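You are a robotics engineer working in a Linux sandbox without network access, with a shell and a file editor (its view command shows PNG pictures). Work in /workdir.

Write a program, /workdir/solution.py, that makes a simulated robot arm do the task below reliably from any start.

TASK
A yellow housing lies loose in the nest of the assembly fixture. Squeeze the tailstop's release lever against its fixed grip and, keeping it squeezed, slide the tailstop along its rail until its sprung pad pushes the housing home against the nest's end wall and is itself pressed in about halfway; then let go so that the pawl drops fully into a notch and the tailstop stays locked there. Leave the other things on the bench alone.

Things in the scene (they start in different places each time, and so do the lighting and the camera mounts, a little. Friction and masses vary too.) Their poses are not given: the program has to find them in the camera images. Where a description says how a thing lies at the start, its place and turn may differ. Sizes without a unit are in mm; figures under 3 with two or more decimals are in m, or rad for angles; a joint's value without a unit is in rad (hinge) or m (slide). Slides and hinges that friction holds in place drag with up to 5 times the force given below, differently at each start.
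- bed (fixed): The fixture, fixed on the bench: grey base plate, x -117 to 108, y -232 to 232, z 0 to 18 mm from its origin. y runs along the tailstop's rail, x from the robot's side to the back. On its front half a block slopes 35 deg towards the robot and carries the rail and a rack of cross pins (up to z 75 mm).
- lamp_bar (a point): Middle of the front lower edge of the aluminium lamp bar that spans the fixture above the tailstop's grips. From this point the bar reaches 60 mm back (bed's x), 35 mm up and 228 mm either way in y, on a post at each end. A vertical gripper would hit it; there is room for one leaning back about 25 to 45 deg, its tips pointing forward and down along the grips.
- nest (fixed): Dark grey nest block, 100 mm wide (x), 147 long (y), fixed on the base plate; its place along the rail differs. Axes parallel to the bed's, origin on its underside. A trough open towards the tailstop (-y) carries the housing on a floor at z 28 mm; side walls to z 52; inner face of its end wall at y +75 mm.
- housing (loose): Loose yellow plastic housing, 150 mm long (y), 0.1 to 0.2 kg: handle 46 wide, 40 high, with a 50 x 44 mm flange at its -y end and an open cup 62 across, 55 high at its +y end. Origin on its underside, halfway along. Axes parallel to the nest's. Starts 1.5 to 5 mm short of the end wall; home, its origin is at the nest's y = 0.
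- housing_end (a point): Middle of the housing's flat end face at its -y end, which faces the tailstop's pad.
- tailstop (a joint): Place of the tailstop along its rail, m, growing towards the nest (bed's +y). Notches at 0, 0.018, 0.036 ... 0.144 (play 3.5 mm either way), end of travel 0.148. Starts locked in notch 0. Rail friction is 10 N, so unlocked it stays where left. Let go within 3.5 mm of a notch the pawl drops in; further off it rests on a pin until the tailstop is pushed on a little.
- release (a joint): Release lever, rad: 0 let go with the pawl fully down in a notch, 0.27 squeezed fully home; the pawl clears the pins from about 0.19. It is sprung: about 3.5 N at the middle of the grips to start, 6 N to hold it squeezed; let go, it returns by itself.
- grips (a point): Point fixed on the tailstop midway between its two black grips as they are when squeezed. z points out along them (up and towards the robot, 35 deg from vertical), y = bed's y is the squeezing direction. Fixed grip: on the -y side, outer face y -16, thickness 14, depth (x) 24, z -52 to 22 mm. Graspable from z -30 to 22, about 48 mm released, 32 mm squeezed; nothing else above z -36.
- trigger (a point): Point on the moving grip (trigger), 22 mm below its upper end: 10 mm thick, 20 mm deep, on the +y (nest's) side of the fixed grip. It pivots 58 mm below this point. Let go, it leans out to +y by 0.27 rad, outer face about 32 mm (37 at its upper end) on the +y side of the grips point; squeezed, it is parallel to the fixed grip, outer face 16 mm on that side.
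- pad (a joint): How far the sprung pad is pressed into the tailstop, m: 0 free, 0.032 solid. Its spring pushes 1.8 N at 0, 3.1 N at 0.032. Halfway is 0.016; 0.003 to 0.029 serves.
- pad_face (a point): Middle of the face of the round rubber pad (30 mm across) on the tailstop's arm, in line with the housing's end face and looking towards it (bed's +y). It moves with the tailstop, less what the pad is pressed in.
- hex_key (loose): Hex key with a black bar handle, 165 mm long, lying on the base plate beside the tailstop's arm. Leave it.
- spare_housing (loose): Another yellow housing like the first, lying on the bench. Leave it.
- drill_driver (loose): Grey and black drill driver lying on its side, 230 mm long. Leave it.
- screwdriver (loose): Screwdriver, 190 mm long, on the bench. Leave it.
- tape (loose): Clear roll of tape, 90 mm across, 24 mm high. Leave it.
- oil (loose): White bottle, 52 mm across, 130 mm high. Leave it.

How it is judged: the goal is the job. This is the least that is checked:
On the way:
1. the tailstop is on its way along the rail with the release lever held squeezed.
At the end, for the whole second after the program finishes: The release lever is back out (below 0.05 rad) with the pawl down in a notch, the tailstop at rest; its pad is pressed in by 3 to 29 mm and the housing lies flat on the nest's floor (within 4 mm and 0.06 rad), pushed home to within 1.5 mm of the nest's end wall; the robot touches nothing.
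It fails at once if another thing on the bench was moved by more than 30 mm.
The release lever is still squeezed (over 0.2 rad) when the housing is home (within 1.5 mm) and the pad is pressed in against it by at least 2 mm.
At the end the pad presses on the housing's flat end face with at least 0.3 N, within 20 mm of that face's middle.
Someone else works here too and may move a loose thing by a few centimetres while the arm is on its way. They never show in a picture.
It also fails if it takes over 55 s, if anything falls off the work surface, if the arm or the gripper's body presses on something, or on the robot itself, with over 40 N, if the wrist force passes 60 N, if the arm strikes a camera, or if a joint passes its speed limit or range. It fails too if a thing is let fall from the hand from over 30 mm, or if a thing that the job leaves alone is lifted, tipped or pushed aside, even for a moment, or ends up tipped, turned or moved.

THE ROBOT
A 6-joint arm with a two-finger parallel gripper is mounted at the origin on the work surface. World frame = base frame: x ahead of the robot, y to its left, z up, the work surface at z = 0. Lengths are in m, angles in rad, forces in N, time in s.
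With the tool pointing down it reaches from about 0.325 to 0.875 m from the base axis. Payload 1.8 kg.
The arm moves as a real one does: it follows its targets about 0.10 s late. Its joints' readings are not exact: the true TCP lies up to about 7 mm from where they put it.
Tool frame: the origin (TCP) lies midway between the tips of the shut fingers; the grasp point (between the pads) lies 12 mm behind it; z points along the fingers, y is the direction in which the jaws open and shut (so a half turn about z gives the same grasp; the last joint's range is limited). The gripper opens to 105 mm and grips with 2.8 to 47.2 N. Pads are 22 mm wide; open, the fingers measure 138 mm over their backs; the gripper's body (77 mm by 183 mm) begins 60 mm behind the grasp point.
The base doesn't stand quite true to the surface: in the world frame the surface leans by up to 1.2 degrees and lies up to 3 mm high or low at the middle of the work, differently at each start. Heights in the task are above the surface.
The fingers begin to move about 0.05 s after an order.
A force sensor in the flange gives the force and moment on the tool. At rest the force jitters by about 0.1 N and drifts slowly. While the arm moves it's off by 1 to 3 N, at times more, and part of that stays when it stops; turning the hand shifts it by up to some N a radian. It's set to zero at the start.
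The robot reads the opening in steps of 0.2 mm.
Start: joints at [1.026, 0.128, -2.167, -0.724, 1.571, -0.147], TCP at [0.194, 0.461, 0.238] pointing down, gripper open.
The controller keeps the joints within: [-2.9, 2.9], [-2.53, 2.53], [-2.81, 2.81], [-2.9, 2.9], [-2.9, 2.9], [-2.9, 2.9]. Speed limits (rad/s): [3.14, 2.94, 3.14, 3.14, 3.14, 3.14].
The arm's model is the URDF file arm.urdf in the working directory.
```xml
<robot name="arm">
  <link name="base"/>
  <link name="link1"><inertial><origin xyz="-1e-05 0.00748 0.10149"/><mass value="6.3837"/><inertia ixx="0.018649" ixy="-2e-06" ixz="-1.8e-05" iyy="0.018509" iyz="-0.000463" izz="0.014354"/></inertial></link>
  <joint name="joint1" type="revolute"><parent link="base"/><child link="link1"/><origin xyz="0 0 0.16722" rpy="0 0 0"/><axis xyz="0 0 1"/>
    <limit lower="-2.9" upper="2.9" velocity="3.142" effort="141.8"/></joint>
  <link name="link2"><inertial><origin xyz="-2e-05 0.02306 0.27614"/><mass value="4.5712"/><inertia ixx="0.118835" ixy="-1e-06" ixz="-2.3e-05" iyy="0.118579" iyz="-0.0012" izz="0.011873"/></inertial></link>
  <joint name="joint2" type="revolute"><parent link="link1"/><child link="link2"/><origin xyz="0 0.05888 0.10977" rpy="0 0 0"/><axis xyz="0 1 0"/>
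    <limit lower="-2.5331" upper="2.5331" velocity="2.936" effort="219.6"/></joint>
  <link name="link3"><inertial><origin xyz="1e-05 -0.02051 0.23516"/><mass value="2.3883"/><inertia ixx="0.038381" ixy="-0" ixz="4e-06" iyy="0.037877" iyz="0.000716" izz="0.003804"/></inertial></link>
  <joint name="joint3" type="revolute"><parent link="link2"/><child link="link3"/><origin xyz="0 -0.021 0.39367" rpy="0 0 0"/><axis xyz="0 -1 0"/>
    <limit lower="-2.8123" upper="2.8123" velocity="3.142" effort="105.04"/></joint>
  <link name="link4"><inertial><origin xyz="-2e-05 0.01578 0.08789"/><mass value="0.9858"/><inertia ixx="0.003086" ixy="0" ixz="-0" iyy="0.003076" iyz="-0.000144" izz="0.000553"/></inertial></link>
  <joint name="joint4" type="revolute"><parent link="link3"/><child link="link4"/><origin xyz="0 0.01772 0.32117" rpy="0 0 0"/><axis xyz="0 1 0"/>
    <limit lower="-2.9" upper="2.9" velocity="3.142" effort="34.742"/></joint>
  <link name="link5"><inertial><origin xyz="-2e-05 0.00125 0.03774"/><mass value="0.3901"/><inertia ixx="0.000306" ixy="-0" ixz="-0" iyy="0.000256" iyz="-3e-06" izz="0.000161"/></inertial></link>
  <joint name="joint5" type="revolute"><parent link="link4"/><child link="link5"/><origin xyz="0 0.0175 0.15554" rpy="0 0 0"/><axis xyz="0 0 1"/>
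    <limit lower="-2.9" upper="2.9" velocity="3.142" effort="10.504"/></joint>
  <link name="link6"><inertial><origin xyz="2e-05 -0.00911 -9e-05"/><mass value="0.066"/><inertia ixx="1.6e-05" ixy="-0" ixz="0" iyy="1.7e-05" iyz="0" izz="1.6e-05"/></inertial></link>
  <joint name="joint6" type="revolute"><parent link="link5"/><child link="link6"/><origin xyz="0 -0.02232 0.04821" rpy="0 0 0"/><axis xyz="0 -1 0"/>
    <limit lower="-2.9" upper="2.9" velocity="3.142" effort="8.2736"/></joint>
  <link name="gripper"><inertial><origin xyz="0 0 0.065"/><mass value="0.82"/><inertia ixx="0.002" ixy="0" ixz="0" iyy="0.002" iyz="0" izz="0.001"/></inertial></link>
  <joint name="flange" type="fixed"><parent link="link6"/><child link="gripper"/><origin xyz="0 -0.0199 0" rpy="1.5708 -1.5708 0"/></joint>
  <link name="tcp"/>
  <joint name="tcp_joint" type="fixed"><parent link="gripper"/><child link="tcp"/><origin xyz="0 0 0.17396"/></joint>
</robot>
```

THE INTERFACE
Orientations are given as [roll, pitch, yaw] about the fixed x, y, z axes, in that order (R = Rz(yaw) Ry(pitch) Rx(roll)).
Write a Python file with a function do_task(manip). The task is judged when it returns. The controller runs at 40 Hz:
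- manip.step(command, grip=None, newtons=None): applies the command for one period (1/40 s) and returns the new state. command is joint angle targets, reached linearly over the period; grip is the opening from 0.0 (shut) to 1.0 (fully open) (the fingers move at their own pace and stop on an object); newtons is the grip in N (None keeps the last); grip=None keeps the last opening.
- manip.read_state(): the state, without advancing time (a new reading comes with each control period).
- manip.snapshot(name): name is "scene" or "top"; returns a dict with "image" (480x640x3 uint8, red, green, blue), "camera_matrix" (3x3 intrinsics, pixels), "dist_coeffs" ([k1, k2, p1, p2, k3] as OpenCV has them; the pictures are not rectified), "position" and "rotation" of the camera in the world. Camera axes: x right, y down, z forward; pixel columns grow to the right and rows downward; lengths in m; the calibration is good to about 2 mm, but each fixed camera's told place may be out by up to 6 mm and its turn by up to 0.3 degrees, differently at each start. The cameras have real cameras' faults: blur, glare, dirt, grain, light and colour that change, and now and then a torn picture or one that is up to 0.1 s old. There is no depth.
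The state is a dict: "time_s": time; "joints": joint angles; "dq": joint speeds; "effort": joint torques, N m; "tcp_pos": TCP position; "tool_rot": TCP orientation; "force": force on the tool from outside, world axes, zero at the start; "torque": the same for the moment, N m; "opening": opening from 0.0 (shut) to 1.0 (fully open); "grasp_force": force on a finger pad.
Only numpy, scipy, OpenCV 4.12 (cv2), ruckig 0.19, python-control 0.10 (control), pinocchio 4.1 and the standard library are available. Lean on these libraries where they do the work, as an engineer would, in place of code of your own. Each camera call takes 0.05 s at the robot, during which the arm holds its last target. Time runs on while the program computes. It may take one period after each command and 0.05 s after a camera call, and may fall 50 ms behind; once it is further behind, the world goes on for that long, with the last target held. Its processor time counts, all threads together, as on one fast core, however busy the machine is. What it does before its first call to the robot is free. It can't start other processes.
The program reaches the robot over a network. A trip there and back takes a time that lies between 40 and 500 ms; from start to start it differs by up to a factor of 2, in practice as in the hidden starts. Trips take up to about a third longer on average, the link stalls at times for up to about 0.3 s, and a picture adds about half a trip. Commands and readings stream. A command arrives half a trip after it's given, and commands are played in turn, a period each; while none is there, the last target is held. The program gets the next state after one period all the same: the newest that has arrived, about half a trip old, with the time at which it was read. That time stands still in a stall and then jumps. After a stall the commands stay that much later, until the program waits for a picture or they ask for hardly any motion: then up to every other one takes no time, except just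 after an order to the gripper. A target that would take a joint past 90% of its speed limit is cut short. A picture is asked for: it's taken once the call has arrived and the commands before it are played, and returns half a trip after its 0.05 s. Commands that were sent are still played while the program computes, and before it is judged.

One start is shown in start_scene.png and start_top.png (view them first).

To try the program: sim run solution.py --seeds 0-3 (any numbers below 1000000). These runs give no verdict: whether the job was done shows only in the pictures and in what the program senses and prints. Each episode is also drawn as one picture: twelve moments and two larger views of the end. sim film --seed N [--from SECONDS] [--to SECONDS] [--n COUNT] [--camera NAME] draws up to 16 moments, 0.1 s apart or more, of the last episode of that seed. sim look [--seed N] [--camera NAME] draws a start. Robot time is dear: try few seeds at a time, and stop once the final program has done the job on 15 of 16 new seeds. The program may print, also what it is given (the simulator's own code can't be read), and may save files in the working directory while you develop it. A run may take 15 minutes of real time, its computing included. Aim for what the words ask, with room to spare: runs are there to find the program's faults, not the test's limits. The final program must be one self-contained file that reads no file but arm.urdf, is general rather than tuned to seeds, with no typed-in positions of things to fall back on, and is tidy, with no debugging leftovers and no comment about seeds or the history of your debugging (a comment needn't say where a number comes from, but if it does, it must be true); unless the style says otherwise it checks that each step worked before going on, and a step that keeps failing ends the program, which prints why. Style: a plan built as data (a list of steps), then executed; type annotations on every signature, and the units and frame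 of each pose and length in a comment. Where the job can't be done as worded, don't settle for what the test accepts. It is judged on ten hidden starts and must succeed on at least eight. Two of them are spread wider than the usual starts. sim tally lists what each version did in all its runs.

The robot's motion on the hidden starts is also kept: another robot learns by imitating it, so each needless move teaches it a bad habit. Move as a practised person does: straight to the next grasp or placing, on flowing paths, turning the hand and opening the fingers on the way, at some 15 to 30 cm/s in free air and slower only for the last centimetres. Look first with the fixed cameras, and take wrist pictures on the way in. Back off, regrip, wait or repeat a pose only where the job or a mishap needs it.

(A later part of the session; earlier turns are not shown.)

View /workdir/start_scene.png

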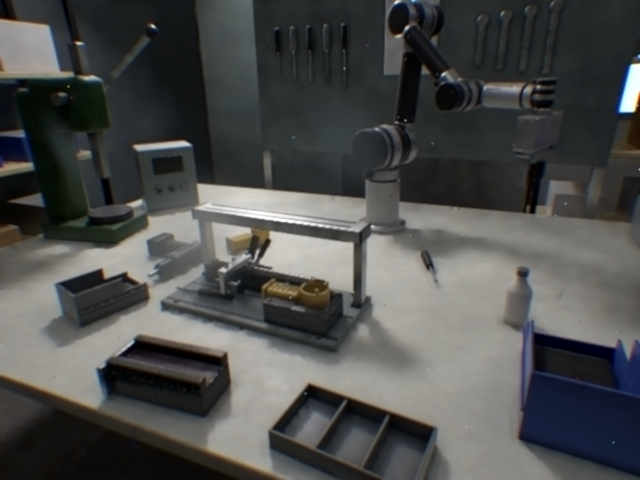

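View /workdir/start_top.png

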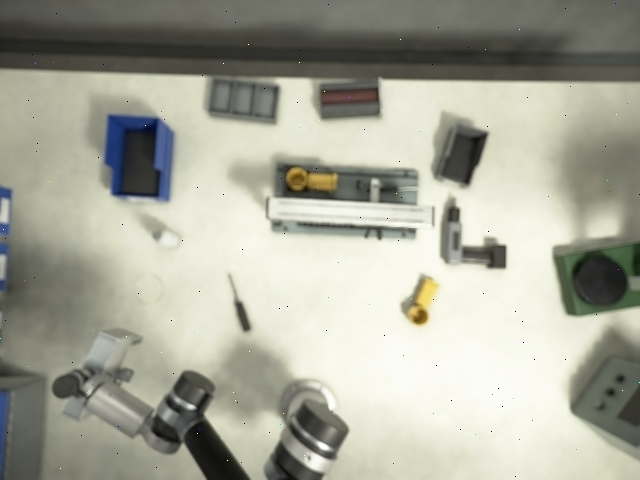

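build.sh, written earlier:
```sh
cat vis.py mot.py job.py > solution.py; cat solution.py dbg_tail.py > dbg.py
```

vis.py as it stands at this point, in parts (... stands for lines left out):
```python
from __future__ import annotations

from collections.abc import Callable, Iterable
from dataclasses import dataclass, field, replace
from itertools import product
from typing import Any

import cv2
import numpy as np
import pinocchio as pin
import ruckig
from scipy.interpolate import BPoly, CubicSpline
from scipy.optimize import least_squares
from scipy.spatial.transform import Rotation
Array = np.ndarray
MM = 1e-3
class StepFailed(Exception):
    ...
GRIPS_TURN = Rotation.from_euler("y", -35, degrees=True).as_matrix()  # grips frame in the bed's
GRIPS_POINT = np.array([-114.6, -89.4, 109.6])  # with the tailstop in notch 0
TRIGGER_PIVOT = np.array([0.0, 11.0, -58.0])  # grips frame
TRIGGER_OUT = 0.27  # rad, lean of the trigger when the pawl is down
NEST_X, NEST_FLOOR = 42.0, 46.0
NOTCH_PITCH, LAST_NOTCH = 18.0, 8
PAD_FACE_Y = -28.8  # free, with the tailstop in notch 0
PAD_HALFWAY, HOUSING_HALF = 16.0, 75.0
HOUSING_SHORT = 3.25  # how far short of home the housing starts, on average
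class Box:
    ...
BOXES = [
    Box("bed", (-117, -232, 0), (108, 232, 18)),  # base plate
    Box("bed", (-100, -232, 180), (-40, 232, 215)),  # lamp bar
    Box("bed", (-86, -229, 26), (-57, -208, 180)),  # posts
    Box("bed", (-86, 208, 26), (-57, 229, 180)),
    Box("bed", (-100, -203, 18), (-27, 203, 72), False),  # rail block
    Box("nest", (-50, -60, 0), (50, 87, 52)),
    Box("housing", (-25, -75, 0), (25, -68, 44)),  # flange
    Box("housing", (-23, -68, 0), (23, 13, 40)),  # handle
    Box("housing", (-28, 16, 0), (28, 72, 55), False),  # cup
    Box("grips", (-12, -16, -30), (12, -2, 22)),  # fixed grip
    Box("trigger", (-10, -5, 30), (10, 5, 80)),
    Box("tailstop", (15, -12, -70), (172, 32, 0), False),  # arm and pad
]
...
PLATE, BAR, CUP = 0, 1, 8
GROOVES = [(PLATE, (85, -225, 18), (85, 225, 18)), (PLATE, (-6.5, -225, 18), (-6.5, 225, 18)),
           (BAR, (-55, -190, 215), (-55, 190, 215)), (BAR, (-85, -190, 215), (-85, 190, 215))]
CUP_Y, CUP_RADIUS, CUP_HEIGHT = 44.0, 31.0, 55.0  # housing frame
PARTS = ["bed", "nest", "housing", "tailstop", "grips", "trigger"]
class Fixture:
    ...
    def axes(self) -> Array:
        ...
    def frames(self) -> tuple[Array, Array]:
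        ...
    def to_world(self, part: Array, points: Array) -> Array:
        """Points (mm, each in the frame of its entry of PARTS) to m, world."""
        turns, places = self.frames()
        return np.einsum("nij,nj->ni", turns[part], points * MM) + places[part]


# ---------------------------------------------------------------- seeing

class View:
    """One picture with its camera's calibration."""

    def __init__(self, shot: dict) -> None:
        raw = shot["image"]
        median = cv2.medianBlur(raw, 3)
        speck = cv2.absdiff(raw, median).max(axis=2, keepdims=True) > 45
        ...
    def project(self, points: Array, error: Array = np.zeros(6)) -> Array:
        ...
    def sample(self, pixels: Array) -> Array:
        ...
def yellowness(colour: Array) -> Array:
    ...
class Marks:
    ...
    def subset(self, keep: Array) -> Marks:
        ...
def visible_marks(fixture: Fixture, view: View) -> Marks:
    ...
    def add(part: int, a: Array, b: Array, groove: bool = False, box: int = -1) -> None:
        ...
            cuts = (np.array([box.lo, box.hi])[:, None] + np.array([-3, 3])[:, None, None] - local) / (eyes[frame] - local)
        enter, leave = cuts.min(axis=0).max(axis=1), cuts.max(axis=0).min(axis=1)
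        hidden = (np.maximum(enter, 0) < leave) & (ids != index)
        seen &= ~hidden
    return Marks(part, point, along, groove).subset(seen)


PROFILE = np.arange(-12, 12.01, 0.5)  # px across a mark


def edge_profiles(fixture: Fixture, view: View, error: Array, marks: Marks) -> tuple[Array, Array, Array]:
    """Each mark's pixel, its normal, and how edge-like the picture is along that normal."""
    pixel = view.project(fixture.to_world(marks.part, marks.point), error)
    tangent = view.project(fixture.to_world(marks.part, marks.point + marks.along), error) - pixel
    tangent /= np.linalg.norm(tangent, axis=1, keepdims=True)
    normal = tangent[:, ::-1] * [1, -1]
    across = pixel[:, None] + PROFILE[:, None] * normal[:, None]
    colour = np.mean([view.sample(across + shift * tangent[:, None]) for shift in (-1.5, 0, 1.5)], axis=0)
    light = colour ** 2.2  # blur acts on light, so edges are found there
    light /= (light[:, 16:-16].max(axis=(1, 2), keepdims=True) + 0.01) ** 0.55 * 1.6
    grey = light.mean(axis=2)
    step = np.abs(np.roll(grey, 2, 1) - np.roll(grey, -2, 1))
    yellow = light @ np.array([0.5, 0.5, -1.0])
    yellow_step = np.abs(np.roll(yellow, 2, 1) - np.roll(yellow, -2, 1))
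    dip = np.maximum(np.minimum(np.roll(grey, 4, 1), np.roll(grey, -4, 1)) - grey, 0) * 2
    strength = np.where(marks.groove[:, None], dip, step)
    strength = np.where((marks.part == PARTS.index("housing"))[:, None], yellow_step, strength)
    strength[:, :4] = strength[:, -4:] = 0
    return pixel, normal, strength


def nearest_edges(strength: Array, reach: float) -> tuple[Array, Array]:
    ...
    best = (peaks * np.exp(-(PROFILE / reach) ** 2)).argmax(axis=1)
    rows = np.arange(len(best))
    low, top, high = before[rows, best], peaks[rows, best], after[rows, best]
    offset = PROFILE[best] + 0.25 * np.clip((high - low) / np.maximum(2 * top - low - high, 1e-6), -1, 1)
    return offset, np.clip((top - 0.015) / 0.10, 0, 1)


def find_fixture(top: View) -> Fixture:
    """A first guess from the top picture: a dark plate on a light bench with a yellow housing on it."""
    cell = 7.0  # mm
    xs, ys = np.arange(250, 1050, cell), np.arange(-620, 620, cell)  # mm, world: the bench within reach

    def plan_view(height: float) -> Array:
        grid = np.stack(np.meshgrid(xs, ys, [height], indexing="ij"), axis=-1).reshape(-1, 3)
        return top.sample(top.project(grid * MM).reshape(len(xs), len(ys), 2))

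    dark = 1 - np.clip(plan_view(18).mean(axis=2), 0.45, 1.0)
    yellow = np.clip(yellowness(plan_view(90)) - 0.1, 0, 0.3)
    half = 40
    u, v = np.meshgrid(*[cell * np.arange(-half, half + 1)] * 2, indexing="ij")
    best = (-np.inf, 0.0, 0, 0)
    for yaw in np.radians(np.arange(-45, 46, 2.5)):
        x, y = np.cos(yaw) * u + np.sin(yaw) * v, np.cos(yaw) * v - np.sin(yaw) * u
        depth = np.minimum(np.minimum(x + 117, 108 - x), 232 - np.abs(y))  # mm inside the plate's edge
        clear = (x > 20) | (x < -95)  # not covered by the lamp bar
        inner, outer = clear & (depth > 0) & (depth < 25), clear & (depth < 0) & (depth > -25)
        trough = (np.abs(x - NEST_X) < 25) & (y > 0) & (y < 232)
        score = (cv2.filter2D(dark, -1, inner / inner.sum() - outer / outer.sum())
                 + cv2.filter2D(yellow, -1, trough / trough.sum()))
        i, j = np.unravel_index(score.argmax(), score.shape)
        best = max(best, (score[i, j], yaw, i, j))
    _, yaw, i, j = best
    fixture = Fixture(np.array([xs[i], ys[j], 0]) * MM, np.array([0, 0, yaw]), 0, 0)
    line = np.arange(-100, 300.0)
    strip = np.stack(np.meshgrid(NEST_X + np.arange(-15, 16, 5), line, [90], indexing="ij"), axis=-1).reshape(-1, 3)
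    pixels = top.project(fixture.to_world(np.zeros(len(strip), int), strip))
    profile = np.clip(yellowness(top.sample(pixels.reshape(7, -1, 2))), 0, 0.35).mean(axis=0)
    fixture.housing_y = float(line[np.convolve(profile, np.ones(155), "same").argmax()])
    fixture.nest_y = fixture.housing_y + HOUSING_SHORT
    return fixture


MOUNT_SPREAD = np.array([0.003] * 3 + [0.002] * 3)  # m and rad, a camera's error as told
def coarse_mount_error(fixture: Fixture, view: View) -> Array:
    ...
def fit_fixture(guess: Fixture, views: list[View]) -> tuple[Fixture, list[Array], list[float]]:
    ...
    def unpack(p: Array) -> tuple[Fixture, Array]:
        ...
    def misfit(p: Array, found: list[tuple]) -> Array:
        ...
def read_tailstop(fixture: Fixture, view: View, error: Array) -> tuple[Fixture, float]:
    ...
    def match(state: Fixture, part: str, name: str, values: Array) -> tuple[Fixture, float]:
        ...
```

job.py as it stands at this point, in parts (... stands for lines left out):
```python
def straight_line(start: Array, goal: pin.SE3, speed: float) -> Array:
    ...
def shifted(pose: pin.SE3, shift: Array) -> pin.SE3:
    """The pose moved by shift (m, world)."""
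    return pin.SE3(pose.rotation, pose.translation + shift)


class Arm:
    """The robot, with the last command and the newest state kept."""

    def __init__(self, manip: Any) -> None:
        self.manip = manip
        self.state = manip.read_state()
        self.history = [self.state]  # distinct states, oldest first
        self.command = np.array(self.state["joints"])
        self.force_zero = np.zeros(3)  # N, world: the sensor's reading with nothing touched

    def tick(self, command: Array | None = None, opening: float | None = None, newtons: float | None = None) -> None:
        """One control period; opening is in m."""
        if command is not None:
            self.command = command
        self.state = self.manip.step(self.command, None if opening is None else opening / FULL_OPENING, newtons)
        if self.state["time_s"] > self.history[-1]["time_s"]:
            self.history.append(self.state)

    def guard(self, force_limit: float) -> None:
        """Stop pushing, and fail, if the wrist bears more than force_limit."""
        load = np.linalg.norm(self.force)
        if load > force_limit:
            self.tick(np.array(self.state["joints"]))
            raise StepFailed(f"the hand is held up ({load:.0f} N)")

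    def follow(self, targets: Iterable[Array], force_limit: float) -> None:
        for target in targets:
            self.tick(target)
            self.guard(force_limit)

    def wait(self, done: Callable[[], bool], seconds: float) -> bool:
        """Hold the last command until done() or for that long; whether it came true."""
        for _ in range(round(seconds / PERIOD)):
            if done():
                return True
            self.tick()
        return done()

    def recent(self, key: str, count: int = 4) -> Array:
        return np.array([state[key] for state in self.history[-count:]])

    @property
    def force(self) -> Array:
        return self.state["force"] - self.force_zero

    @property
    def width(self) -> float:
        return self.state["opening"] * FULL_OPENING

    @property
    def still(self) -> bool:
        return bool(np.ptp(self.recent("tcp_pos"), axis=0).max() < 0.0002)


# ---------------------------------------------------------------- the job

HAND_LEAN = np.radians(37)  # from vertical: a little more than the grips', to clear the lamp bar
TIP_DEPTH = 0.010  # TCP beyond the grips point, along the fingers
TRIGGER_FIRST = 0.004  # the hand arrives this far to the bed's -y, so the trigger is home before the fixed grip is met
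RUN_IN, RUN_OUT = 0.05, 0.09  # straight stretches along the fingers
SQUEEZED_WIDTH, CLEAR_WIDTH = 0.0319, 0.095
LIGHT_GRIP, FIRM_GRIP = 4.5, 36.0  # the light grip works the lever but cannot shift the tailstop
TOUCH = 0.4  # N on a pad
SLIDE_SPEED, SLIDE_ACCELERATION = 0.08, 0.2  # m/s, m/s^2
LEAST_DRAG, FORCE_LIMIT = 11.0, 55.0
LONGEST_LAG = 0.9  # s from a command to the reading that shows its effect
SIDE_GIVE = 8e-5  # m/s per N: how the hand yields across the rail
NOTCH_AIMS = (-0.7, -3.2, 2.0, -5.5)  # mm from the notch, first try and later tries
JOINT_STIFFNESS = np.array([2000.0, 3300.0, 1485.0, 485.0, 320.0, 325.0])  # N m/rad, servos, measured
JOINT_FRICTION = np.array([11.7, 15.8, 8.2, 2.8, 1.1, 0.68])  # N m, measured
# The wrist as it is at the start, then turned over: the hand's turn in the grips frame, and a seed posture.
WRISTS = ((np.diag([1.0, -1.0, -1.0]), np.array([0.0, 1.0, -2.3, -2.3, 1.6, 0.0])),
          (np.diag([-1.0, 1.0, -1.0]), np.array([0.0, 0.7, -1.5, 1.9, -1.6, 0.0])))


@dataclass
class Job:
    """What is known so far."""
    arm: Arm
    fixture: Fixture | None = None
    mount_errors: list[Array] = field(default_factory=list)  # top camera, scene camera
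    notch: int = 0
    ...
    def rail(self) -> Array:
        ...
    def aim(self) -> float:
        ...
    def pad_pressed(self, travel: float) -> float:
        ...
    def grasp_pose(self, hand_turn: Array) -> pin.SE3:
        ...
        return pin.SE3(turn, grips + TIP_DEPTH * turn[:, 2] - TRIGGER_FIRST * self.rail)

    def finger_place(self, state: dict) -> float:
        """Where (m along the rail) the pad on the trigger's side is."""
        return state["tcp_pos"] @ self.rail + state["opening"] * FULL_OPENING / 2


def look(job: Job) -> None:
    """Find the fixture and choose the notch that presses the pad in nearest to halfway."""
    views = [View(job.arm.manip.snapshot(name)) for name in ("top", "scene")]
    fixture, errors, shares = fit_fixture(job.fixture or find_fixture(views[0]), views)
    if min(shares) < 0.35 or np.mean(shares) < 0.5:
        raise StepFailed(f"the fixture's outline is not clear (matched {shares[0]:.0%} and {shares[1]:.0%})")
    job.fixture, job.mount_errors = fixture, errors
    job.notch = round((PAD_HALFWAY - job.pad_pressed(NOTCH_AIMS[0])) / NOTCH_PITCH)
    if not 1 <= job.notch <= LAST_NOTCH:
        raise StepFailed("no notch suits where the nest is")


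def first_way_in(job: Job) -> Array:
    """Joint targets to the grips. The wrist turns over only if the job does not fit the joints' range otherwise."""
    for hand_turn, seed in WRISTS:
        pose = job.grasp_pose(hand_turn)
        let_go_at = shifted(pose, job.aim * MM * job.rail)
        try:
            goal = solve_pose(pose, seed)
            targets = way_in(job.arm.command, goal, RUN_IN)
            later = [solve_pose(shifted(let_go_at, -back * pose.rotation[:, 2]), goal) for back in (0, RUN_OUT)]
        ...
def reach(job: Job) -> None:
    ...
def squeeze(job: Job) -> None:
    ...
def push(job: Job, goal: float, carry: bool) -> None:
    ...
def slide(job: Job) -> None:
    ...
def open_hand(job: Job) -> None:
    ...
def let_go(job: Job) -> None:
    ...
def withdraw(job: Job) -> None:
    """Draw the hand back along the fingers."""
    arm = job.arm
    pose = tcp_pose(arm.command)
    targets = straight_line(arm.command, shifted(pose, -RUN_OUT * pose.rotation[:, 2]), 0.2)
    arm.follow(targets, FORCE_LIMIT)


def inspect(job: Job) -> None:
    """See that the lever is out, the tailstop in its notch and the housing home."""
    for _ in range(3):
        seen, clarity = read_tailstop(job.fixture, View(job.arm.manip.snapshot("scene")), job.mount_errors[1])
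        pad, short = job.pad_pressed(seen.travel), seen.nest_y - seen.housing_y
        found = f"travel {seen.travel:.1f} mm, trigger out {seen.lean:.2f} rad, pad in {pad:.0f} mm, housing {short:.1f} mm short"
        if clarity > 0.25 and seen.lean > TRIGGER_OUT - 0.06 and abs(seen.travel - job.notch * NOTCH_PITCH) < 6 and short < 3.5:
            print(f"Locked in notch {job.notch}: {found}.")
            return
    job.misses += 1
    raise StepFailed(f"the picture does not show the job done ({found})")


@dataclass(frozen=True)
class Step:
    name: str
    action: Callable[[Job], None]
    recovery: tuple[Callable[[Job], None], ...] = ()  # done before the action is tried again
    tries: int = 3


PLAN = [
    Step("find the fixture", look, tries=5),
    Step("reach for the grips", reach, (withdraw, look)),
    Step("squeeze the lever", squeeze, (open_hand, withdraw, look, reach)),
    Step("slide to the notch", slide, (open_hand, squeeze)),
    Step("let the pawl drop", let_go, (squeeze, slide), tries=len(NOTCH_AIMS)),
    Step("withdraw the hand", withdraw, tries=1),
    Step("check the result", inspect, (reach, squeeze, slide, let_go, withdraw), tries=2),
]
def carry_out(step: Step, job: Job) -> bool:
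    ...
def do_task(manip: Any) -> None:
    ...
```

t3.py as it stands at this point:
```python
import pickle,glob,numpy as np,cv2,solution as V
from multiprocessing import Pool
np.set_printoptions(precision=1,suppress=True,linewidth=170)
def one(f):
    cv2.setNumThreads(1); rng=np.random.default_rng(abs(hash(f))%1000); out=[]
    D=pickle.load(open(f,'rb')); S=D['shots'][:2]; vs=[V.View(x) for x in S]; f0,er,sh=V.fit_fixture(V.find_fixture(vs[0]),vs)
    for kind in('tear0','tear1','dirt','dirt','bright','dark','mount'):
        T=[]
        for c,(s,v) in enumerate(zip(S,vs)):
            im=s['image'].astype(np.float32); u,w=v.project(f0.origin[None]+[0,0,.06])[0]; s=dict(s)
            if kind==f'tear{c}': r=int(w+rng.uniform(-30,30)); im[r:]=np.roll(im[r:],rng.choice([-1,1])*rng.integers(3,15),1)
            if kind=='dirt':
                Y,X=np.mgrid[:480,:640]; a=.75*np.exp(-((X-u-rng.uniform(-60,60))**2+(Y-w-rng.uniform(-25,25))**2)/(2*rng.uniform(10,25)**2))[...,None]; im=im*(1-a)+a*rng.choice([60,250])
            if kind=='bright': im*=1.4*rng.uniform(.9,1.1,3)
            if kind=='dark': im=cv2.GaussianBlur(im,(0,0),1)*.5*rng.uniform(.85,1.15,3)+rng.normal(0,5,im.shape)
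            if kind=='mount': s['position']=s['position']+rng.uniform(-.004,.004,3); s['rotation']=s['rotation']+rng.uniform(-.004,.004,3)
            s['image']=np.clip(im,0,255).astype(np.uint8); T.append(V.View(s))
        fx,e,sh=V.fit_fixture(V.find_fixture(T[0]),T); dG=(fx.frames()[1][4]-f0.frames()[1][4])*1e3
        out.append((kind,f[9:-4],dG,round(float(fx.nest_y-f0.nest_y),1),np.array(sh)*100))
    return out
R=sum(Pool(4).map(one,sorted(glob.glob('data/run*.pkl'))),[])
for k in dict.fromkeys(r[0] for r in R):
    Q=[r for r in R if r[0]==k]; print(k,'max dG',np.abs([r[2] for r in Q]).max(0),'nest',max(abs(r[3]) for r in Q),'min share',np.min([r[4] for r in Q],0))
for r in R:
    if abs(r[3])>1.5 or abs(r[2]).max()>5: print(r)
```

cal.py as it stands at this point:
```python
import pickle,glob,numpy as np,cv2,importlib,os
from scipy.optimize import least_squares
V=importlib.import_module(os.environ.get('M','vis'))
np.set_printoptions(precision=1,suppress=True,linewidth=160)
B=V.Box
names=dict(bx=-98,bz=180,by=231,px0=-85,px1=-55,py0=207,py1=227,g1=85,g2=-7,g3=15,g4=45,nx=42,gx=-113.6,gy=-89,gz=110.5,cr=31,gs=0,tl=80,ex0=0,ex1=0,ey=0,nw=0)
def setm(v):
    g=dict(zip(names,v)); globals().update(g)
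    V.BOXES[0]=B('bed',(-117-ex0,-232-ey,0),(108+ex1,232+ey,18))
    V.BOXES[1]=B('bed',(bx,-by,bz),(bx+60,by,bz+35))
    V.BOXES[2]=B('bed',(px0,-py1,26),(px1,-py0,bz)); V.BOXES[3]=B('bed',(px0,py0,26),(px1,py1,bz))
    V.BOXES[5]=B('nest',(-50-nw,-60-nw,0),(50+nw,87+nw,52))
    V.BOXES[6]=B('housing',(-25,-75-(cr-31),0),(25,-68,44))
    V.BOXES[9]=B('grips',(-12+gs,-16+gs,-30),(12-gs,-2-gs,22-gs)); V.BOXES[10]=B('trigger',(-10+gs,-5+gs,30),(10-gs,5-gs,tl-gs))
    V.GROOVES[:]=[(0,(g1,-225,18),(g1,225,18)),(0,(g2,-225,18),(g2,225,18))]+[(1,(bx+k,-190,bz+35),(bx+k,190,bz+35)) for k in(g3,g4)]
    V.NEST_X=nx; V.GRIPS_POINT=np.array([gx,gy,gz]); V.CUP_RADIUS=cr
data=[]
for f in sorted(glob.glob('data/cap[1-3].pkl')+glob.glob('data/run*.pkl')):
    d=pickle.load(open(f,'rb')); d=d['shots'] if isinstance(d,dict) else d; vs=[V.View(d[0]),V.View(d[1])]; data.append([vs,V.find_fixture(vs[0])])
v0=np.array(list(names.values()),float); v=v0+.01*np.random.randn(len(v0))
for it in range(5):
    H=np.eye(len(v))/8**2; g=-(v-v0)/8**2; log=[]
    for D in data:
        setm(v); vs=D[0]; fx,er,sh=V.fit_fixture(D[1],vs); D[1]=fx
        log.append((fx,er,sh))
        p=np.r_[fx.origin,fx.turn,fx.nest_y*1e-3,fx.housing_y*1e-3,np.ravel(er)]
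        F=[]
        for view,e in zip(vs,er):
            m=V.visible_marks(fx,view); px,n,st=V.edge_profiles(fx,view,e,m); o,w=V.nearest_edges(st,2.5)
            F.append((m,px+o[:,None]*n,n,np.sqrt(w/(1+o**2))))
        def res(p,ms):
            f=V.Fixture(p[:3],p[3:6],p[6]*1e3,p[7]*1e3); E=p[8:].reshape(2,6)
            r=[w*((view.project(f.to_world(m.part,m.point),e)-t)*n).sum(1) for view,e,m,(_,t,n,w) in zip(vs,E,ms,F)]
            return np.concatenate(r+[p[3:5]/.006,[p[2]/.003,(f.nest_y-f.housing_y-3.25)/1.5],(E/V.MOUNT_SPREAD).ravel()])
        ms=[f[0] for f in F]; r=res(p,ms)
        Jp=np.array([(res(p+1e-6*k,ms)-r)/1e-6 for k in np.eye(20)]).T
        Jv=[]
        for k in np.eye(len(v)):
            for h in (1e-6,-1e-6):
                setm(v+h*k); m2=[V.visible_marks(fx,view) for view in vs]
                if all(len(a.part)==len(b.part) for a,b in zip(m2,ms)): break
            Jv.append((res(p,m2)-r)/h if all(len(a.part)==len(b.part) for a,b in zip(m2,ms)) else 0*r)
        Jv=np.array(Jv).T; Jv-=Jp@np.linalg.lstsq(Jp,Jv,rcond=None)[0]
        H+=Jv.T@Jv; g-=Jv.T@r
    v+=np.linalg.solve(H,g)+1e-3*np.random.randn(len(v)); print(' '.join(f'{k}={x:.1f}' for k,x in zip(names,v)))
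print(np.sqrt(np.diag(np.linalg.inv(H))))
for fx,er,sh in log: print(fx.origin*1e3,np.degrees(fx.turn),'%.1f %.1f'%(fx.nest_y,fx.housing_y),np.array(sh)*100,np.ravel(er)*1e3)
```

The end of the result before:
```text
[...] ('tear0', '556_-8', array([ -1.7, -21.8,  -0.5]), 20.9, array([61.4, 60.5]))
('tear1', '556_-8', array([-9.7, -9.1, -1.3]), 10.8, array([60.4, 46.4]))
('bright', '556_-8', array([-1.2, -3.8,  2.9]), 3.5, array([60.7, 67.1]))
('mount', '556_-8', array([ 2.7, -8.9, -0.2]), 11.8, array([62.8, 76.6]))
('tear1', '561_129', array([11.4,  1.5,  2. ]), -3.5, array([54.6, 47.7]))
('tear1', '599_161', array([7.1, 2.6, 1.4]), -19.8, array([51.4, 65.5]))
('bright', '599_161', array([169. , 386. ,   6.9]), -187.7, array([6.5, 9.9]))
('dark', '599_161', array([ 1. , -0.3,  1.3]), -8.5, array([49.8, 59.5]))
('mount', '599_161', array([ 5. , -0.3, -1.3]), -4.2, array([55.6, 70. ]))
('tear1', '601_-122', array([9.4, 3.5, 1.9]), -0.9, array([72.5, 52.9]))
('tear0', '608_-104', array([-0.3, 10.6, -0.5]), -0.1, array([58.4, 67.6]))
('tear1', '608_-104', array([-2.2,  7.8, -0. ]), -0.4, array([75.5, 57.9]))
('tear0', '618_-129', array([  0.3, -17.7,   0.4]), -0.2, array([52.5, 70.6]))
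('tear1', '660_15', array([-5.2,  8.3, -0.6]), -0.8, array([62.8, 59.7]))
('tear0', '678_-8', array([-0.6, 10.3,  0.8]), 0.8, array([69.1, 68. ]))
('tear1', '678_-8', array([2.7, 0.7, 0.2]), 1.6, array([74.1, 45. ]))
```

```bash
cd /workdir; cat > t4.py <<'E'
import pickle,glob,numpy as np,cv2,solution as V,tv
np.set_printoptions(precision=1,suppress=True,linewidth=170)
def sh(a,b):
    a,b=[cv2.Sobel(cv2.GaussianBlur(cv2.medianBlur(x,3).mean(2),(0,0),1.2),-1,1,0) for x in(a,b)]
    return [int(np.argmax([(a[r:r+16]*np.roll(b[r:r+16],s,1)).sum() for s in range(-30,31)])-30) for r in range(0,480,16)]
n=0
for f in sorted(glob.glob('data/*.pkl')):
    d=pickle.load(open(f,'rb')); d=d['shots'] if isinstance(d,dict) else d
    for k,s in enumerate(d[2:],2):
        ref=d[0] if s['camera_matrix'][0,0]<400 else d[1]; r=sh(ref['image'],s['image']); n+=1
        if np.count_nonzero(r)>1: print(f,k,r)
print(n); ims=[]
for t in('556_-8','599_161'):
    D=pickle.load(open(f'data/run_{t}.pkl','rb')); vs=[V.View(x) for x in D['shots'][:2]]; g=V.find_fixture(vs[0]); fx,er,_=V.fit_fixture(g,vs); print(g,fx,[V.coarse_mount_error(g,v)*400 for v in vs])
    ims.append(np.vstack([tv.overlay(fx,vs[0],er[0],3,260,110),tv.overlay(fx,vs[1],er[1],3,260,170)]))
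cv2.imwrite('pics/pl.png',np.hstack(ims))
E
M=solution python3 t4.py
```

View /workdir/pics/pl.png

```text
data/cap1.pkl 2 [1, -2, -1, 1, 0, 0, 0, 0, 0, 0, 0, 0, 0, 0, 0, 0, 0, 0, 0, 0, 0, 0, 0, 0, 0, 0, 0, 0, 0, 0]
data/cap1.pkl 4 [1, -1, 0, 0, 0, 0, 0, 0, 0, 0, 0, 0, 0, 0, 0, 0, 0, 0, 0, 0, 0, 0, 0, 0, 0, 0, 0, 0, 0, 0]
data/run_551_186.pkl 2 [0, 0, 0, 0, -1, 0, 1, -13, 0, 0, 0, 0, 0, 0, 0, 0, 0, 0, 0, 0, 0, 0, 0, 0, 0, 0, 0, 0, 0, 0]
data/run_556_-8.pkl 2 [0, 0, -23, -1, 23, 0, 10, 1, 1, 0, 0, 0, 0, 0, 0, 0, 0, -1, 0, 0, 0, 0, 0, 0, 0, 0, 0, 0, 0, 0]
data/run_561_129.pkl 2 [0, 0, 0, 0, 0, -1, -14, 0, 1, 0, 0, 0, 0, 0, 0, 0, 0, 0, 0, 0, 0, 0, 0, 0, 0, 0, 0, 0, 0, 0]
data/run_601_-122.pkl 2 [0, 0, 0, 0, 0, 0, 0, 1, -1, 0, 0, 0, 0, 0, 0, 0, 0, 0, 0, 0, 0, 0, 0, 0, 0, 0, 0, 0, 0, 0]
data/run_643_-118.pkl 2 [0, 0, 0, 0, 0, 0, 0, 25, 1, 0, 0, 0, 0, 0, 0, 0, 0, 0, 0, 0, 0, 0, 0, 0, 0, 0, 0, 0, 0, 0]
34
Fixture(origin=array([ 0.6, -0. ,  0. ]), turn=array([0., 0., 0.]), nest_y=116.25, housing_y=113.0, travel=0.0, lean=0.27) Fixture(origin=array([ 0.6, -0. , -0. ]), turn=array([ 0., -0.,  0.]), nest_y=np.float64(109.34863000539659), housing_y=np.float64(105.67143384028175), travel=0.0, lean=0.27) [array([ 0. ,  0. ,  0. , -1.5, -0.5,  0. ]), array([ 0. ,  0. ,  0. ,  4.2, -4.2,  0. ])]
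Fixture(origin=array([0.6, 0.2, 0. ]), turn=array([ 0. ,  0. , -0.1]), nest_y=85.25, housing_y=82.0, travel=0.0, lean=0.27) Fixture(origin=array([ 0.6,  0.2, -0. ]), turn=array([-0. , -0. , -0.1]), nest_y=np.float64(94.6107463515125), housing_y=np.float64(90.46249716354068), travel=0.0, lean=0.27) [array([0. , 0. , 0. , 1.5, 0.5, 0. ]), array([0. , 0. , 0. , 3.3, 3.3, 0. ])]
```

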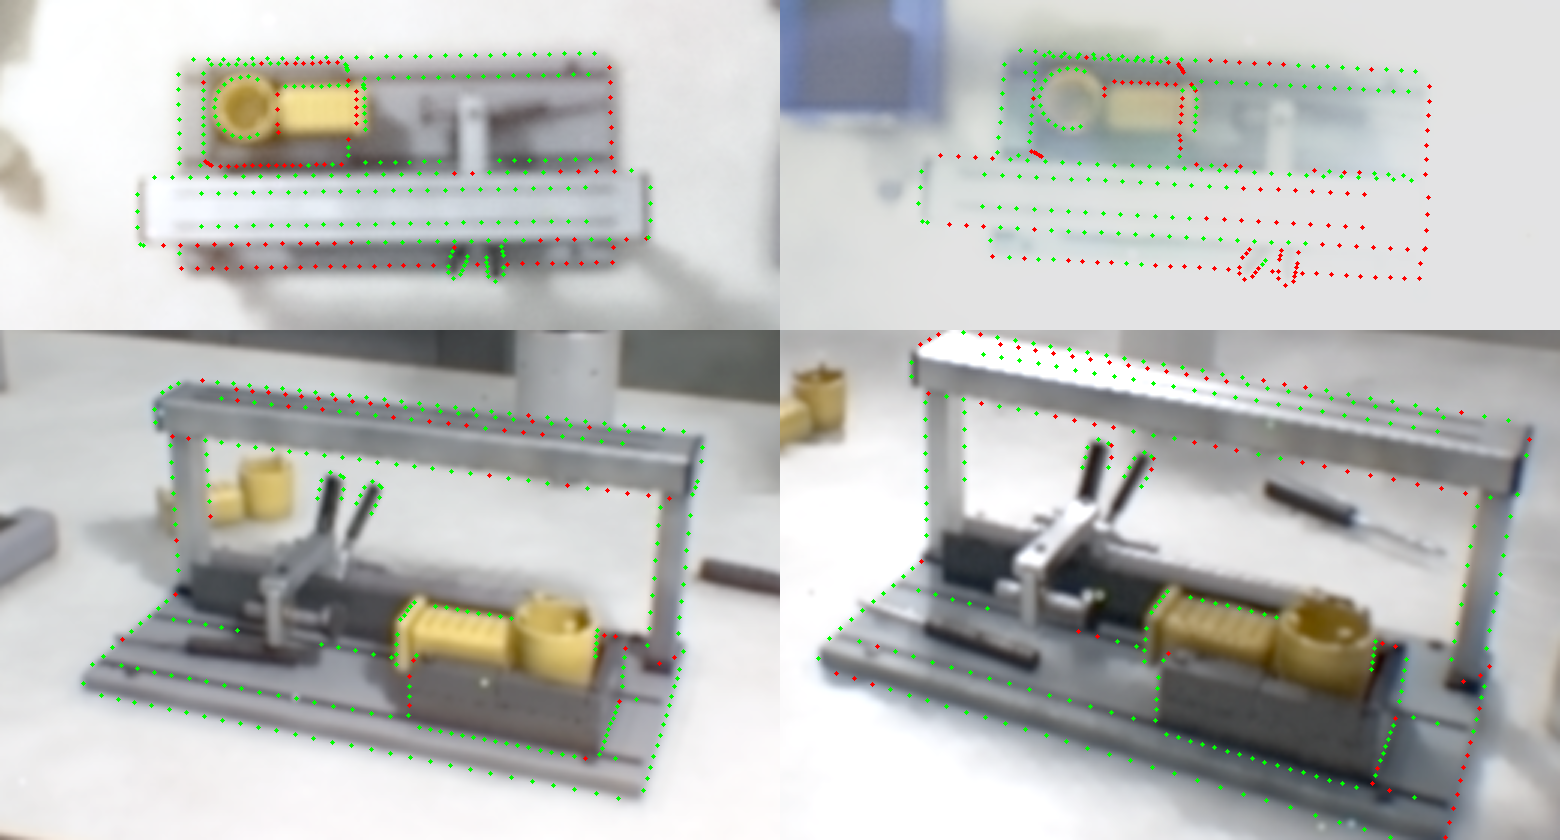

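```bash
cd /workdir; python3 - <<'E'
s=open('vis.py').read()
a=s.index("def find_fixture(")
s=s[:a]+'''def find_fixture(views: list[View]) -> Fixture:
    """A first guess from plan views of the pictures: a dark plate on a light bench, a yellow housing on it."""
    cell = 7.0  # mm
    xs, ys = np.arange(250, 1000, cell), np.arange(-560, 560, cell)  # mm, world: the bench within reach

    def plan_view(view: View, height: float) -> Array:
        grid = np.stack(np.meshgrid(xs, ys, [height], indexing="ij"), axis=-1).reshape(-1, 3)
        return view.sample(view.project(grid * MM).reshape(len(xs), len(ys), 2))

    dark = sum(1 - np.clip(plan_view(view, 9).mean(axis=2), 0.55, 1.0) for view in views)
    yellow = sum(np.clip(yellowness(plan_view(view, 80)) - 0.05, 0, 0.3) for view in views)
    u, v = np.meshgrid(*[cell * np.arange(-40, 41)] * 2, indexing="ij")
    best = (-np.inf, 0.0, 0, 0)
    for yaw in np.radians(np.arange(-40, 41, 2)):
        x, y = np.cos(yaw) * u + np.sin(yaw) * v, np.cos(yaw) * v - np.sin(yaw) * u
        depth = np.minimum(BOXES[PLATE].hi[0] - x, BOXES[PLATE].hi[1] - np.abs(y))  # mm inside the plate's edge
        rim = np.where((np.abs(depth) < 25) & (x > -20), np.sign(depth), 0)  # its back half, which both cameras see
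        trough = (np.abs(x - NEST_X) < 25) & (y > 0) & (depth > 0)
        template = (rim > 0) / (rim > 0).sum() - (rim < 0) / (rim < 0).sum()
        score = cv2.filter2D(dark, -1, template) + cv2.filter2D(yellow, -1, trough / trough.sum())
        i, j = np.unravel_index(score.argmax(), score.shape)
        best = max(best, (score[i, j], yaw, i, j))
    _, yaw, i, j = best
    return place_housing(Fixture(np.array([xs[i], ys[j], 0]) * MM, np.array([0, 0, yaw]), 0, 0), views, np.zeros((2, 6)))


def place_housing(fixture: Fixture, views: list[View], errors: Array) -> Fixture:
    """The fixture with housing and nest put where the yellow is along the trough's line."""
    line = np.arange(-100, 300.0)
    strip = np.stack(np.meshgrid(NEST_X + np.arange(-15, 16, 5), line, [82], indexing="ij"), axis=-1).reshape(-1, 3)
    world = fixture.to_world(np.zeros(len(strip), int), strip)
    profile = sum(np.clip(yellowness(view.sample(view.project(world, error).reshape(-1, len(line), 2))), 0, 0.35).mean(axis=0)
                  for view, error in zip(views, errors))
    housing_y = float(line[np.convolve(profile, np.hanning(21), "same").__array__().argmax()])
    window = np.convolve(np.ones(2 * int(HOUSING_HALF) + 1), np.ones(21))
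    housing_y = float(line[np.convolve(profile, window, "same").argmax()])
    return replace(fixture, housing_y=housing_y, nest_y=housing_y + HOUSING_SHORT)


def best_match(fixture: Fixture, view: View, error: Array, part: str, name: str, values: Array) -> tuple[float, float]:
    """Which of values, for the named field, lays a part's outline best on the picture, and how clearly (0 to 1)."""
    marks = visible_marks(fixture, view)
    marks = marks.subset((marks.part == PARTS.index(part)) & (marks.along[:, 1] ** 2 < 0.7))
    if len(marks.part) == 0:
        return float(getattr(fixture, name)), 0.0
    scores = [np.sqrt(edge_profiles(replace(fixture, **{name: value}), view, error, marks)[2][:, len(PROFILE) // 2]).mean()
              for value in values]
    return float(values[np.argmax(scores)]), float(max(scores))


def realigned(fixture: Fixture, view: View, error: Array) -> Array:
    """The mount's error with the pan and tilt added that lay the fixture best on the picture."""
    marks = visible_marks(fixture, view)
    marks = marks.subset(~np.isin(marks.part, [PARTS.index("nest"), PARTS.index("housing")]))
    pixel, normal, strength = edge_profiles(fixture, view, error, marks)
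    shifts = np.array(list(product(np.arange(-9, 9.1), repeat=2)))
    column = np.rint((shifts @ normal.T - PROFILE[0]) * 2).astype(int)
    du, dv = shifts[np.sqrt(strength)[np.arange(len(pixel)), column].sum(axis=1).argmax()]
    return error + np.array([0, 0, 0, dv, -du, 0]) / view.matrix[0, 0]


def refine(fixture: Fixture, views: list[View], errors: Array, reach: float) -> tuple[Fixture, Array]:
    """Fit the model to the edges within reach (px) of it, allowing for the cameras' mounting errors."""
    found = []
    for view, error in zip(views, errors):
        marks = visible_marks(fixture, view)
        pixel, normal, strength = edge_profiles(fixture, view, error, marks)
        offset, weight = nearest_edges(strength, reach)
        found.append((marks, pixel + offset[:, None] * normal, normal, np.sqrt(weight / (1 + (2.5 * offset / reach) ** 2))))

    def unpack(p: Array) -> tuple[Fixture, Array]:
        return replace(fixture, origin=p[:3], turn=p[3:6], nest_y=p[6] / MM, housing_y=p[7] / MM), p[8:].reshape(-1, 6)

    def misfit(p: Array) -> Array:
        trial, mounts = unpack(p)
        misses = [weight * ((view.project(trial.to_world(marks.part, marks.point), mount) - edge) * normal).sum(axis=1)
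                  for view, mount, (marks, edge, normal, weight) in zip(views, mounts, found)]
        level = [*(trial.axes[:2, 2] / BENCH_LEAN), trial.origin[2] / BENCH_HEIGHT]
        short = (trial.nest_y - trial.housing_y - HOUSING_SHORT) / HOUSING_SPREAD
        return np.concatenate([*misses, level, [short], (mounts / MOUNT_SPREAD).ravel()])

    start = np.r_[fixture.origin, fixture.turn, fixture.nest_y * MM, fixture.housing_y * MM, errors.ravel()]
    return unpack(least_squares(misfit, start, method="lm", max_nfev=45, ftol=1e-3).x)


def fit_fixture(fixture: Fixture, views: list[View]) -> tuple[Fixture, Array]:
    """The fixture, and each camera's mounting error, from a rough guess."""
    errors = np.zeros((len(views), 6))
    for reaches in ((6.0, 4.0), (4.0, 3.0), (3.0, 2.5, 2.0, 2.0)):
        errors = np.array([realigned(fixture, view, error) for view, error in zip(views, errors)])
        fixture = place_housing(fixture, views, errors)
        trials = fixture.housing_y + np.arange(-14, 14.1)
        housing_y, _ = max((best_match(fixture, view, error, "housing", "housing_y", trials)
                            for view, error in zip(views, errors)), key=lambda match: match[1])
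        fixture = replace(fixture, housing_y=housing_y, nest_y=housing_y + HOUSING_SHORT)
        for reach in reaches:
            fixture, errors = refine(fixture, views, errors, reach)
    return fixture, errors


def matched_share(fixture: Fixture, view: View, error: Array) -> float:
    """The share of the model's outline that lies within a pixel of an edge in the picture."""
    offset, weight = nearest_edges(edge_profiles(fixture, view, error, visible_marks(fixture, view))[2], 2.0)
    return float(np.mean((weight > 0.1) & (np.abs(offset) < 1.0)))


def disagreement(fixture: Fixture, views: list[View], errors: Array) -> float:
    """The furthest (mm) that one picture alone puts the grips or the housing from where the fit has them."""
    span, worst = np.arange(-24, 24.1), 0.0
    for (view, error), (part, name) in product(zip(views, errors), (("grips", "travel"), ("housing", "housing_y"))):
        value, clarity = best_match(fixture, view, error, part, name, getattr(fixture, name) + span)
        if clarity > CLEAR:
            worst = max(worst, abs(value - getattr(fixture, name)))
    return worst
'''
s=s.replace('''    housing_y = float(line[np.convolve(profile, np.hanning(21), "same").__array__().argmax()])\n''','')
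s=s.replace("PROFILE = np.arange(-12, 12.01, 0.5)  # px across a mark\n\n\n","")
s=s.replace("light[:, 16:-16]","light[:, np.abs(PROFILE) <= 4]")
s=s.replace("class View:",'''PROFILE = np.arange(-15, 15.01, 0.5)  # px across a mark
CLEAR = 0.35  # clarity above which a part counts as seen
MOUNT_SPREAD = np.array([0.003] * 3 + [0.002] * 3)  # m and rad: usual error of a camera's told pose
BENCH_LEAN, BENCH_HEIGHT = 0.007, 0.003  # rad and m: usual departure of the bench from z = 0
HOUSING_SPREAD = 1.5  # mm about HOUSING_SHORT


class View:''')
open('vis.py','w').write(s)

s=open('job.py').read()
a=s.index("def look("); b=s.index("    job.notch = round(")
s=s[:a]+'''def look(job: Job) -> None:
    """Find the fixture and choose the notch that presses the pad in nearest to halfway."""
    views = [View(job.arm.manip.snapshot(name)) for name in ("top", "scene")]
    fixture, errors = fit_fixture(job.fixture or find_fixture(views), views)
    shares = [matched_share(fixture, view, error) for view, error in zip(views, errors)]
    if min(shares) < 0.2 or max(shares) < 0.5:
        raise StepFailed(f"the fixture's outline is not clear (matched {shares[0]:.0%} and {shares[1]:.0%})")
    # A torn picture spoils one fit; a doubtful fit stands only if fresh pictures repeat it.
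    if disagreement(fixture, views, errors) > 3.5 or np.abs(errors / MOUNT_SPREAD).max() > 3.0:
        earlier, job.doubtful = job.doubtful, fixture
        if earlier is None or np.abs(earlier.frames()[1] - fixture.frames()[1]).max() > 0.002:
            raise StepFailed("the two pictures disagree")
    if job.fixture is not None:  # the housing may have been moved since the first look; the nest has not
        fixture.nest_y = job.fixture.nest_y
    job.fixture, job.mount_errors = fixture, errors
'''+s[b:]
s=s.replace("    mount_errors: list[Array] = field(default_factory=list)  # top camera, scene camera\n","    doubtful: Fixture | None = None  # a fit that waits to be confirmed\n    mount_errors: Array | None = None  # m and rad: top camera, scene camera\n")
a=s.index("def inspect("); b=s.index("@dataclass(frozen=True)\nclass Step")
s=s[:a]+'''def inspect(job: Job) -> None:
    """See that the lever is out, the tailstop where it was left and the housing against the end wall."""
    fixture, error = job.fixture, job.mount_errors[1]
    for _ in range(3):
        view = View(job.arm.manip.snapshot("scene"))
        travel, _ = best_match(fixture, view, error, "grips", "travel", fixture.travel + np.arange(-14, 14.1, 0.5))
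        lean, clarity = best_match(replace(fixture, travel=travel), view, error, "trigger", "lean", np.arange(0.04, 0.34, 0.01))
        housing_y, _ = best_match(replace(fixture, housing_y=fixture.nest_y), view, error, "housing", "housing_y",
                                  fixture.nest_y + np.arange(-14, 6.1, 0.5))
        found = f"travel {travel:.1f} mm, trigger out {lean:.2f} rad, housing {fixture.nest_y - housing_y:.1f} mm from home"
        if clarity <= CLEAR:
            continue
        if lean > TRIGGER_OUT - 0.06 and abs(travel - fixture.travel) < 5 and fixture.nest_y - housing_y < 4.5:
            print(f"Locked in notch {job.notch}, pad in {job.pad_pressed(fixture.travel):.0f} mm. Seen: {found}.")
            return
    if clarity > CLEAR:
        raise StepFailed(f"the picture does not show the job done ({found})")
    print(f"Locked in notch {job.notch} by touch; the camera cannot make out the grips.")


'''+s[b:]
open('job.py','w').write(s)
E
sed -i 's/import dataclass, field, replace/import dataclass, replace/' vis.py; sh build.sh
cat > t3.py <<'E'
import pickle,glob,time,zlib,numpy as np,cv2,solution as V
from multiprocessing import Pool
np.set_printoptions(precision=1,suppress=True,linewidth=170)
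def one(f):
    cv2.setNumThreads(1); rng=np.random.default_rng(zlib.crc32(f.encode())); out=[]
    D=pickle.load(open(f,'rb')); S=(D['shots'] if isinstance(D,dict) else D)[:2]; vs=[V.View(x) for x in S]; t=time.process_time(); g=V.find_fixture(vs); f0,er=V.fit_fixture(g,vs)
    print(f,(g.origin-f0.origin)*1e3,'yaw %.1f'%np.degrees(g.turn-f0.turn)[2],'nest %.1f (%.1f) short %.1f'%(f0.nest_y,D['nest'] if isinstance(D,dict) else 0,f0.nest_y-f0.housing_y),'dis',V.disagreement(f0,vs,er),'mount %.1f'%abs(er/V.MOUNT_SPREAD).max(),'t %.1f'%(time.process_time()-t),flush=True)
    for kind in('tear0','tear1','dirt','bright','dark','mount','mount','glare0','glare1'):
        T=[]
        for c,(s,v) in enumerate(zip(S,vs)):
            im=s['image'].astype(np.float32); u,w=v.project(f0.origin[None]+[0,0,.06])[0]; s=dict(s); Y,X=np.mgrid[:480,:640]
            if kind==f'tear{c}': r=int(w+rng.uniform(-30,30)); im[r:]=np.roll(im[r:],rng.choice([-1,1])*rng.integers(3,15),1)
            if kind=='dirt':
                a=.75*np.exp(-((X-u-rng.uniform(-60,60))**2+(Y-w-rng.uniform(-25,25))**2)/(2*rng.uniform(10,25)**2))[...,None]; im=im*(1-a)+a*rng.choice([60,250])
            if kind==f'glare{c}': im=255*((im/255)**2.2+.6*np.exp(-((X-u-rng.uniform(-60,60))**2+(Y-w-rng.uniform(-25,25))**2)/(2*70**2))[...,None])**(1/2.2)
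            if kind=='bright': im*=1.25*rng.uniform(.9,1.1,3)
            if kind=='dark': im=cv2.GaussianBlur(im,(0,0),1)*.5*rng.uniform(.85,1.15,3)+rng.normal(0,5,im.shape)
            if kind=='mount': s['position']=s['position']+rng.uniform(-.004,.004,3); s['rotation']=s['rotation']+rng.uniform(-.004,.004,3)
            s['image']=np.clip(im,0,255).astype(np.uint8); T.append(V.View(s))
        fx,e=V.fit_fixture(V.find_fixture(T),T); dG=(fx.frames()[1][4]-f0.frames()[1][4])*1e3
        out.append((kind,f[5:-4],dG,round(float(fx.nest_y-f0.nest_y),1),np.array([V.matched_share(fx,v,x) for v,x in zip(T,e)])*100,round(V.disagreement(fx,T,e)),round(float(abs(e/V.MOUNT_SPREAD).max()),1)))
    return out
R=sum(Pool(4).map(one,sorted(glob.glob('data/run*.pkl')+glob.glob('data/cap[1-3].pkl')),1),[])
for k in dict.fromkeys(r[0] for r in R):
    Q=[r for r in R if r[0]==k]; print(k,'max dG',np.abs([r[2] for r in Q]).max(0),'nest',max(abs(r[3]) for r in Q),'min share',np.min([r[4] for r in Q],0),'doubt',sum(r[5]>3.5 or r[6]>3 for r in Q))
for r in R:
    if abs(r[3])>1.5 or abs(r[2]).max()>6: print(r)
E
OMP_NUM_THREADS=1 python3 t3.py
```

```text
data/cap3.pkl [11.  -3.9 -2.1] yaw 1.2 nest 138.5 (0.0) short 3.2 dis 0.0 mount 1.7 t 2.0
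data/cap1.pkl [18.6  1.7  3.9] yaw 1.2 nest 126.2 (0.0) short 2.8 dis 0.0 mount 2.4 t 2.2
data/run_551_186.pkl [21.3  2.7  4.7] yaw -0.5 nest 99.5 (99.0) short 2.8 dis 1.0 mount 1.9 t 2.2
data/cap2.pkl [ 2.3 -2.1  4.5] yaw -0.3 nest 108.7 (0.0) short 4.6 dis 1.0 mount 1.6 t 2.4
data/run_556_-8.pkl [ 8.7 -6.1  4.1] yaw -0.1 nest 109.4 (109.0) short 3.6 dis 0.0 mount 1.2 t 1.9
data/run_561_129.pkl [11.3  3.7  3.9] yaw 0.3 nest 94.2 (94.1) short 2.4 dis 1.0 mount 1.7 t 2.0
data/run_601_-122.pkl [20.1  3.5  3.2] yaw 2.1 nest 93.8 (93.7) short 3.1 dis 1.0 mount 1.4 t 1.6
data/run_599_161.pkl [14.7  0.3  4.2] yaw 3.5 nest 94.6 (94.4) short 4.2 dis 2.0 mount 1.2 t 2.2
data/run_608_-104.pkl [19.1 -0.1  2.5] yaw 5.0 nest 106.3 (106.3) short 3.6 dis 2.0 mount 1.1 t 2.5
data/run_618_-129.pkl [ 9.8 10.3  2.1] yaw 1.0 nest 115.4 (115.3) short 3.4 dis 1.0 mount 1.2 t 2.5
data/run_643_-118.pkl [13.4  6.6  2.6] yaw 1.4 nest 87.6 (87.5) short 4.0 dis 1.0 mount 1.8 t 2.3
data/run_660_15.pkl [17.8 -0.9  2.5] yaw 1.6 nest 140.7 (141.2) short 3.7 dis 0.0 mount 1.5 t 2.3
data/run_678_-8.pkl [12.5  1.4  2.8] yaw 3.0 nest 108.4 (108.2) short 1.3 dis 1.0 mount 0.5 t 2.3
data/run_663_-34.pkl [8.2 6.9 0.3] yaw -0.5 nest 106.7 (106.4) short 4.0 dis 2.0 mount 0.6 t 2.7
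tear0 max dG [15.8 15.3  1.6] nest 35.6 min share [32.6 54.2] doubt 3
tear1 max dG [ 9.5 11.   2.1] nest 11.8 min share [53.3 48.4] doubt 5
dirt max dG [6.9 3.1 0.8] nest 3.2 min share [43.8 61.8] doubt 1
bright max dG [1.2 1.2 1.7] nest 0.7 min share [29.2 67. ] doubt 0
dark max dG [2.2 1.3 1.4] nest 1.8 min share [53.6 59.8] doubt 0
mount max dG [17.6 11.2  2.7] nest 3.5 min share [33.  58.4] doubt 1
glare0 max dG [1.  5.5 2.3] nest 3.8 min share [32.  67.9] doubt 0
glare1 max dG [1.2 0.2 0.4] nest 1.3 min share [54.4 62.3] doubt 0
('tear1', 'cap1', array([-4.8, -2. , -1.4]), 11.8, array([74. , 74.8]), 1, 3.2)
('tear0', 'cap2', array([ 1. ,  2.9, -0.6]), -6.5, array([46.5, 74.1]), 1, 1.7)
('mount', 'cap2', array([ 1.3,  3.8, -1.3]), -3.5, array([66.8, 72.2]), 1, 2.2)
('glare0', 'cap2', array([ 0.4, -0.1, -0.2]), -3.8, array([58.9, 71.6]), 1, 1.5)
('tear0', 'cap3', array([  0.5, -10.4,   0.5]), 1.0, array([53.2, 78.6]), 0, 2.1)
('tear1', 'cap3', array([-1.9, -0.7, -0.2]), -1.6, array([58.4, 68.2]), 0, 2.2)
('tear0', 'run_551_186', array([ 0.2, -8.1, -1.4]), 0.3, array([62.3, 83.2]), 1, 1.5)
('tear1', 'run_551_186', array([4.7, 0.2, 0.3]), 1.8, array([66. , 55.9]), 1, 1.5)
('tear1', 'run_556_-8', array([-6.4, -1.5, -0.7]), -0.2, array([72.5, 48.4]), 24, 2.5)
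('tear0', 'run_561_129', array([-0.1, 15.3, -1.6]), -0.0, array([50. , 74.9]), 1, 3.7)
('tear1', 'run_561_129', array([ 4.2, -0.2,  1.3]), -3.3, array([56.5, 49.3]), 0, 1.8)
('tear1', 'run_599_161', array([3.6, 1.7, 0.6]), -10.9, array([53.3, 66.2]), 3, 1.0)
('tear0', 'run_601_-122', array([15.8, -8.8, -0.4]), -3.6, array([32.6, 54.2]), 16, 0.9)
('dirt', 'run_601_-122', array([ 6.9, -3.1, -0.8]), -3.2, array([43.8, 61.8]), 9, 0.9)
('mount', 'run_601_-122', array([ 17.6, -11.2,  -0.7]), -2.5, array([33. , 58.4]), 15, 1.2)
('tear0', 'run_608_-104', array([-0.6, -4. ,  0.9]), 2.2, array([61.9, 70.3]), 2, 1.4)
('tear1', 'run_608_-104', array([-1.5, -0.7,  0.3]), -2.6, array([72.7, 61.7]), 2, 1.3)
('tear0', 'run_618_-129', array([ 1. , -6.6, -0. ]), 0.4, array([53.3, 68.4]), 1, 1.2)
('tear0', 'run_643_-118', array([-0.3, -9. ,  0.9]), -0.3, array([62.8, 78.8]), 1, 2.7)
('tear1', 'run_643_-118', array([-5.5,  8.4, -0.8]), -0.6, array([70.4, 73.5]), 6, 2.4)
('dark', 'run_643_-118', array([1.2, 0.7, 0.5]), -1.8, array([61.7, 60.3]), 0, 1.6)
('tear0', 'run_660_15', array([-1.3, -3.6,  1.4]), 2.1, array([61.5, 76.4]), 0, 1.9)
('tear1', 'run_660_15', array([4.2, 0.9, 1.2]), -2.7, array([61.3, 64.2]), 2, 1.2)
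('tear0', 'run_663_-34', array([ 0.5, -6.2,  0.8]), 2.6, array([63.3, 73.7]), 2, 0.9)
('tear1', 'run_663_-34', array([ 9.5, -9.6,  2.1]), -0.0, array([71.6, 55.4]), 5, 2.3)
('tear0', 'run_678_-8', array([  1.6, -15. ,  -0.4]), 35.6, array([72.5, 63.1]), 1, 3.4)
('tear1', 'run_678_-8', array([-2.5, 11. , -0.3]), 0.4, array([73.1, 51.2]), 24, 1.9)
```

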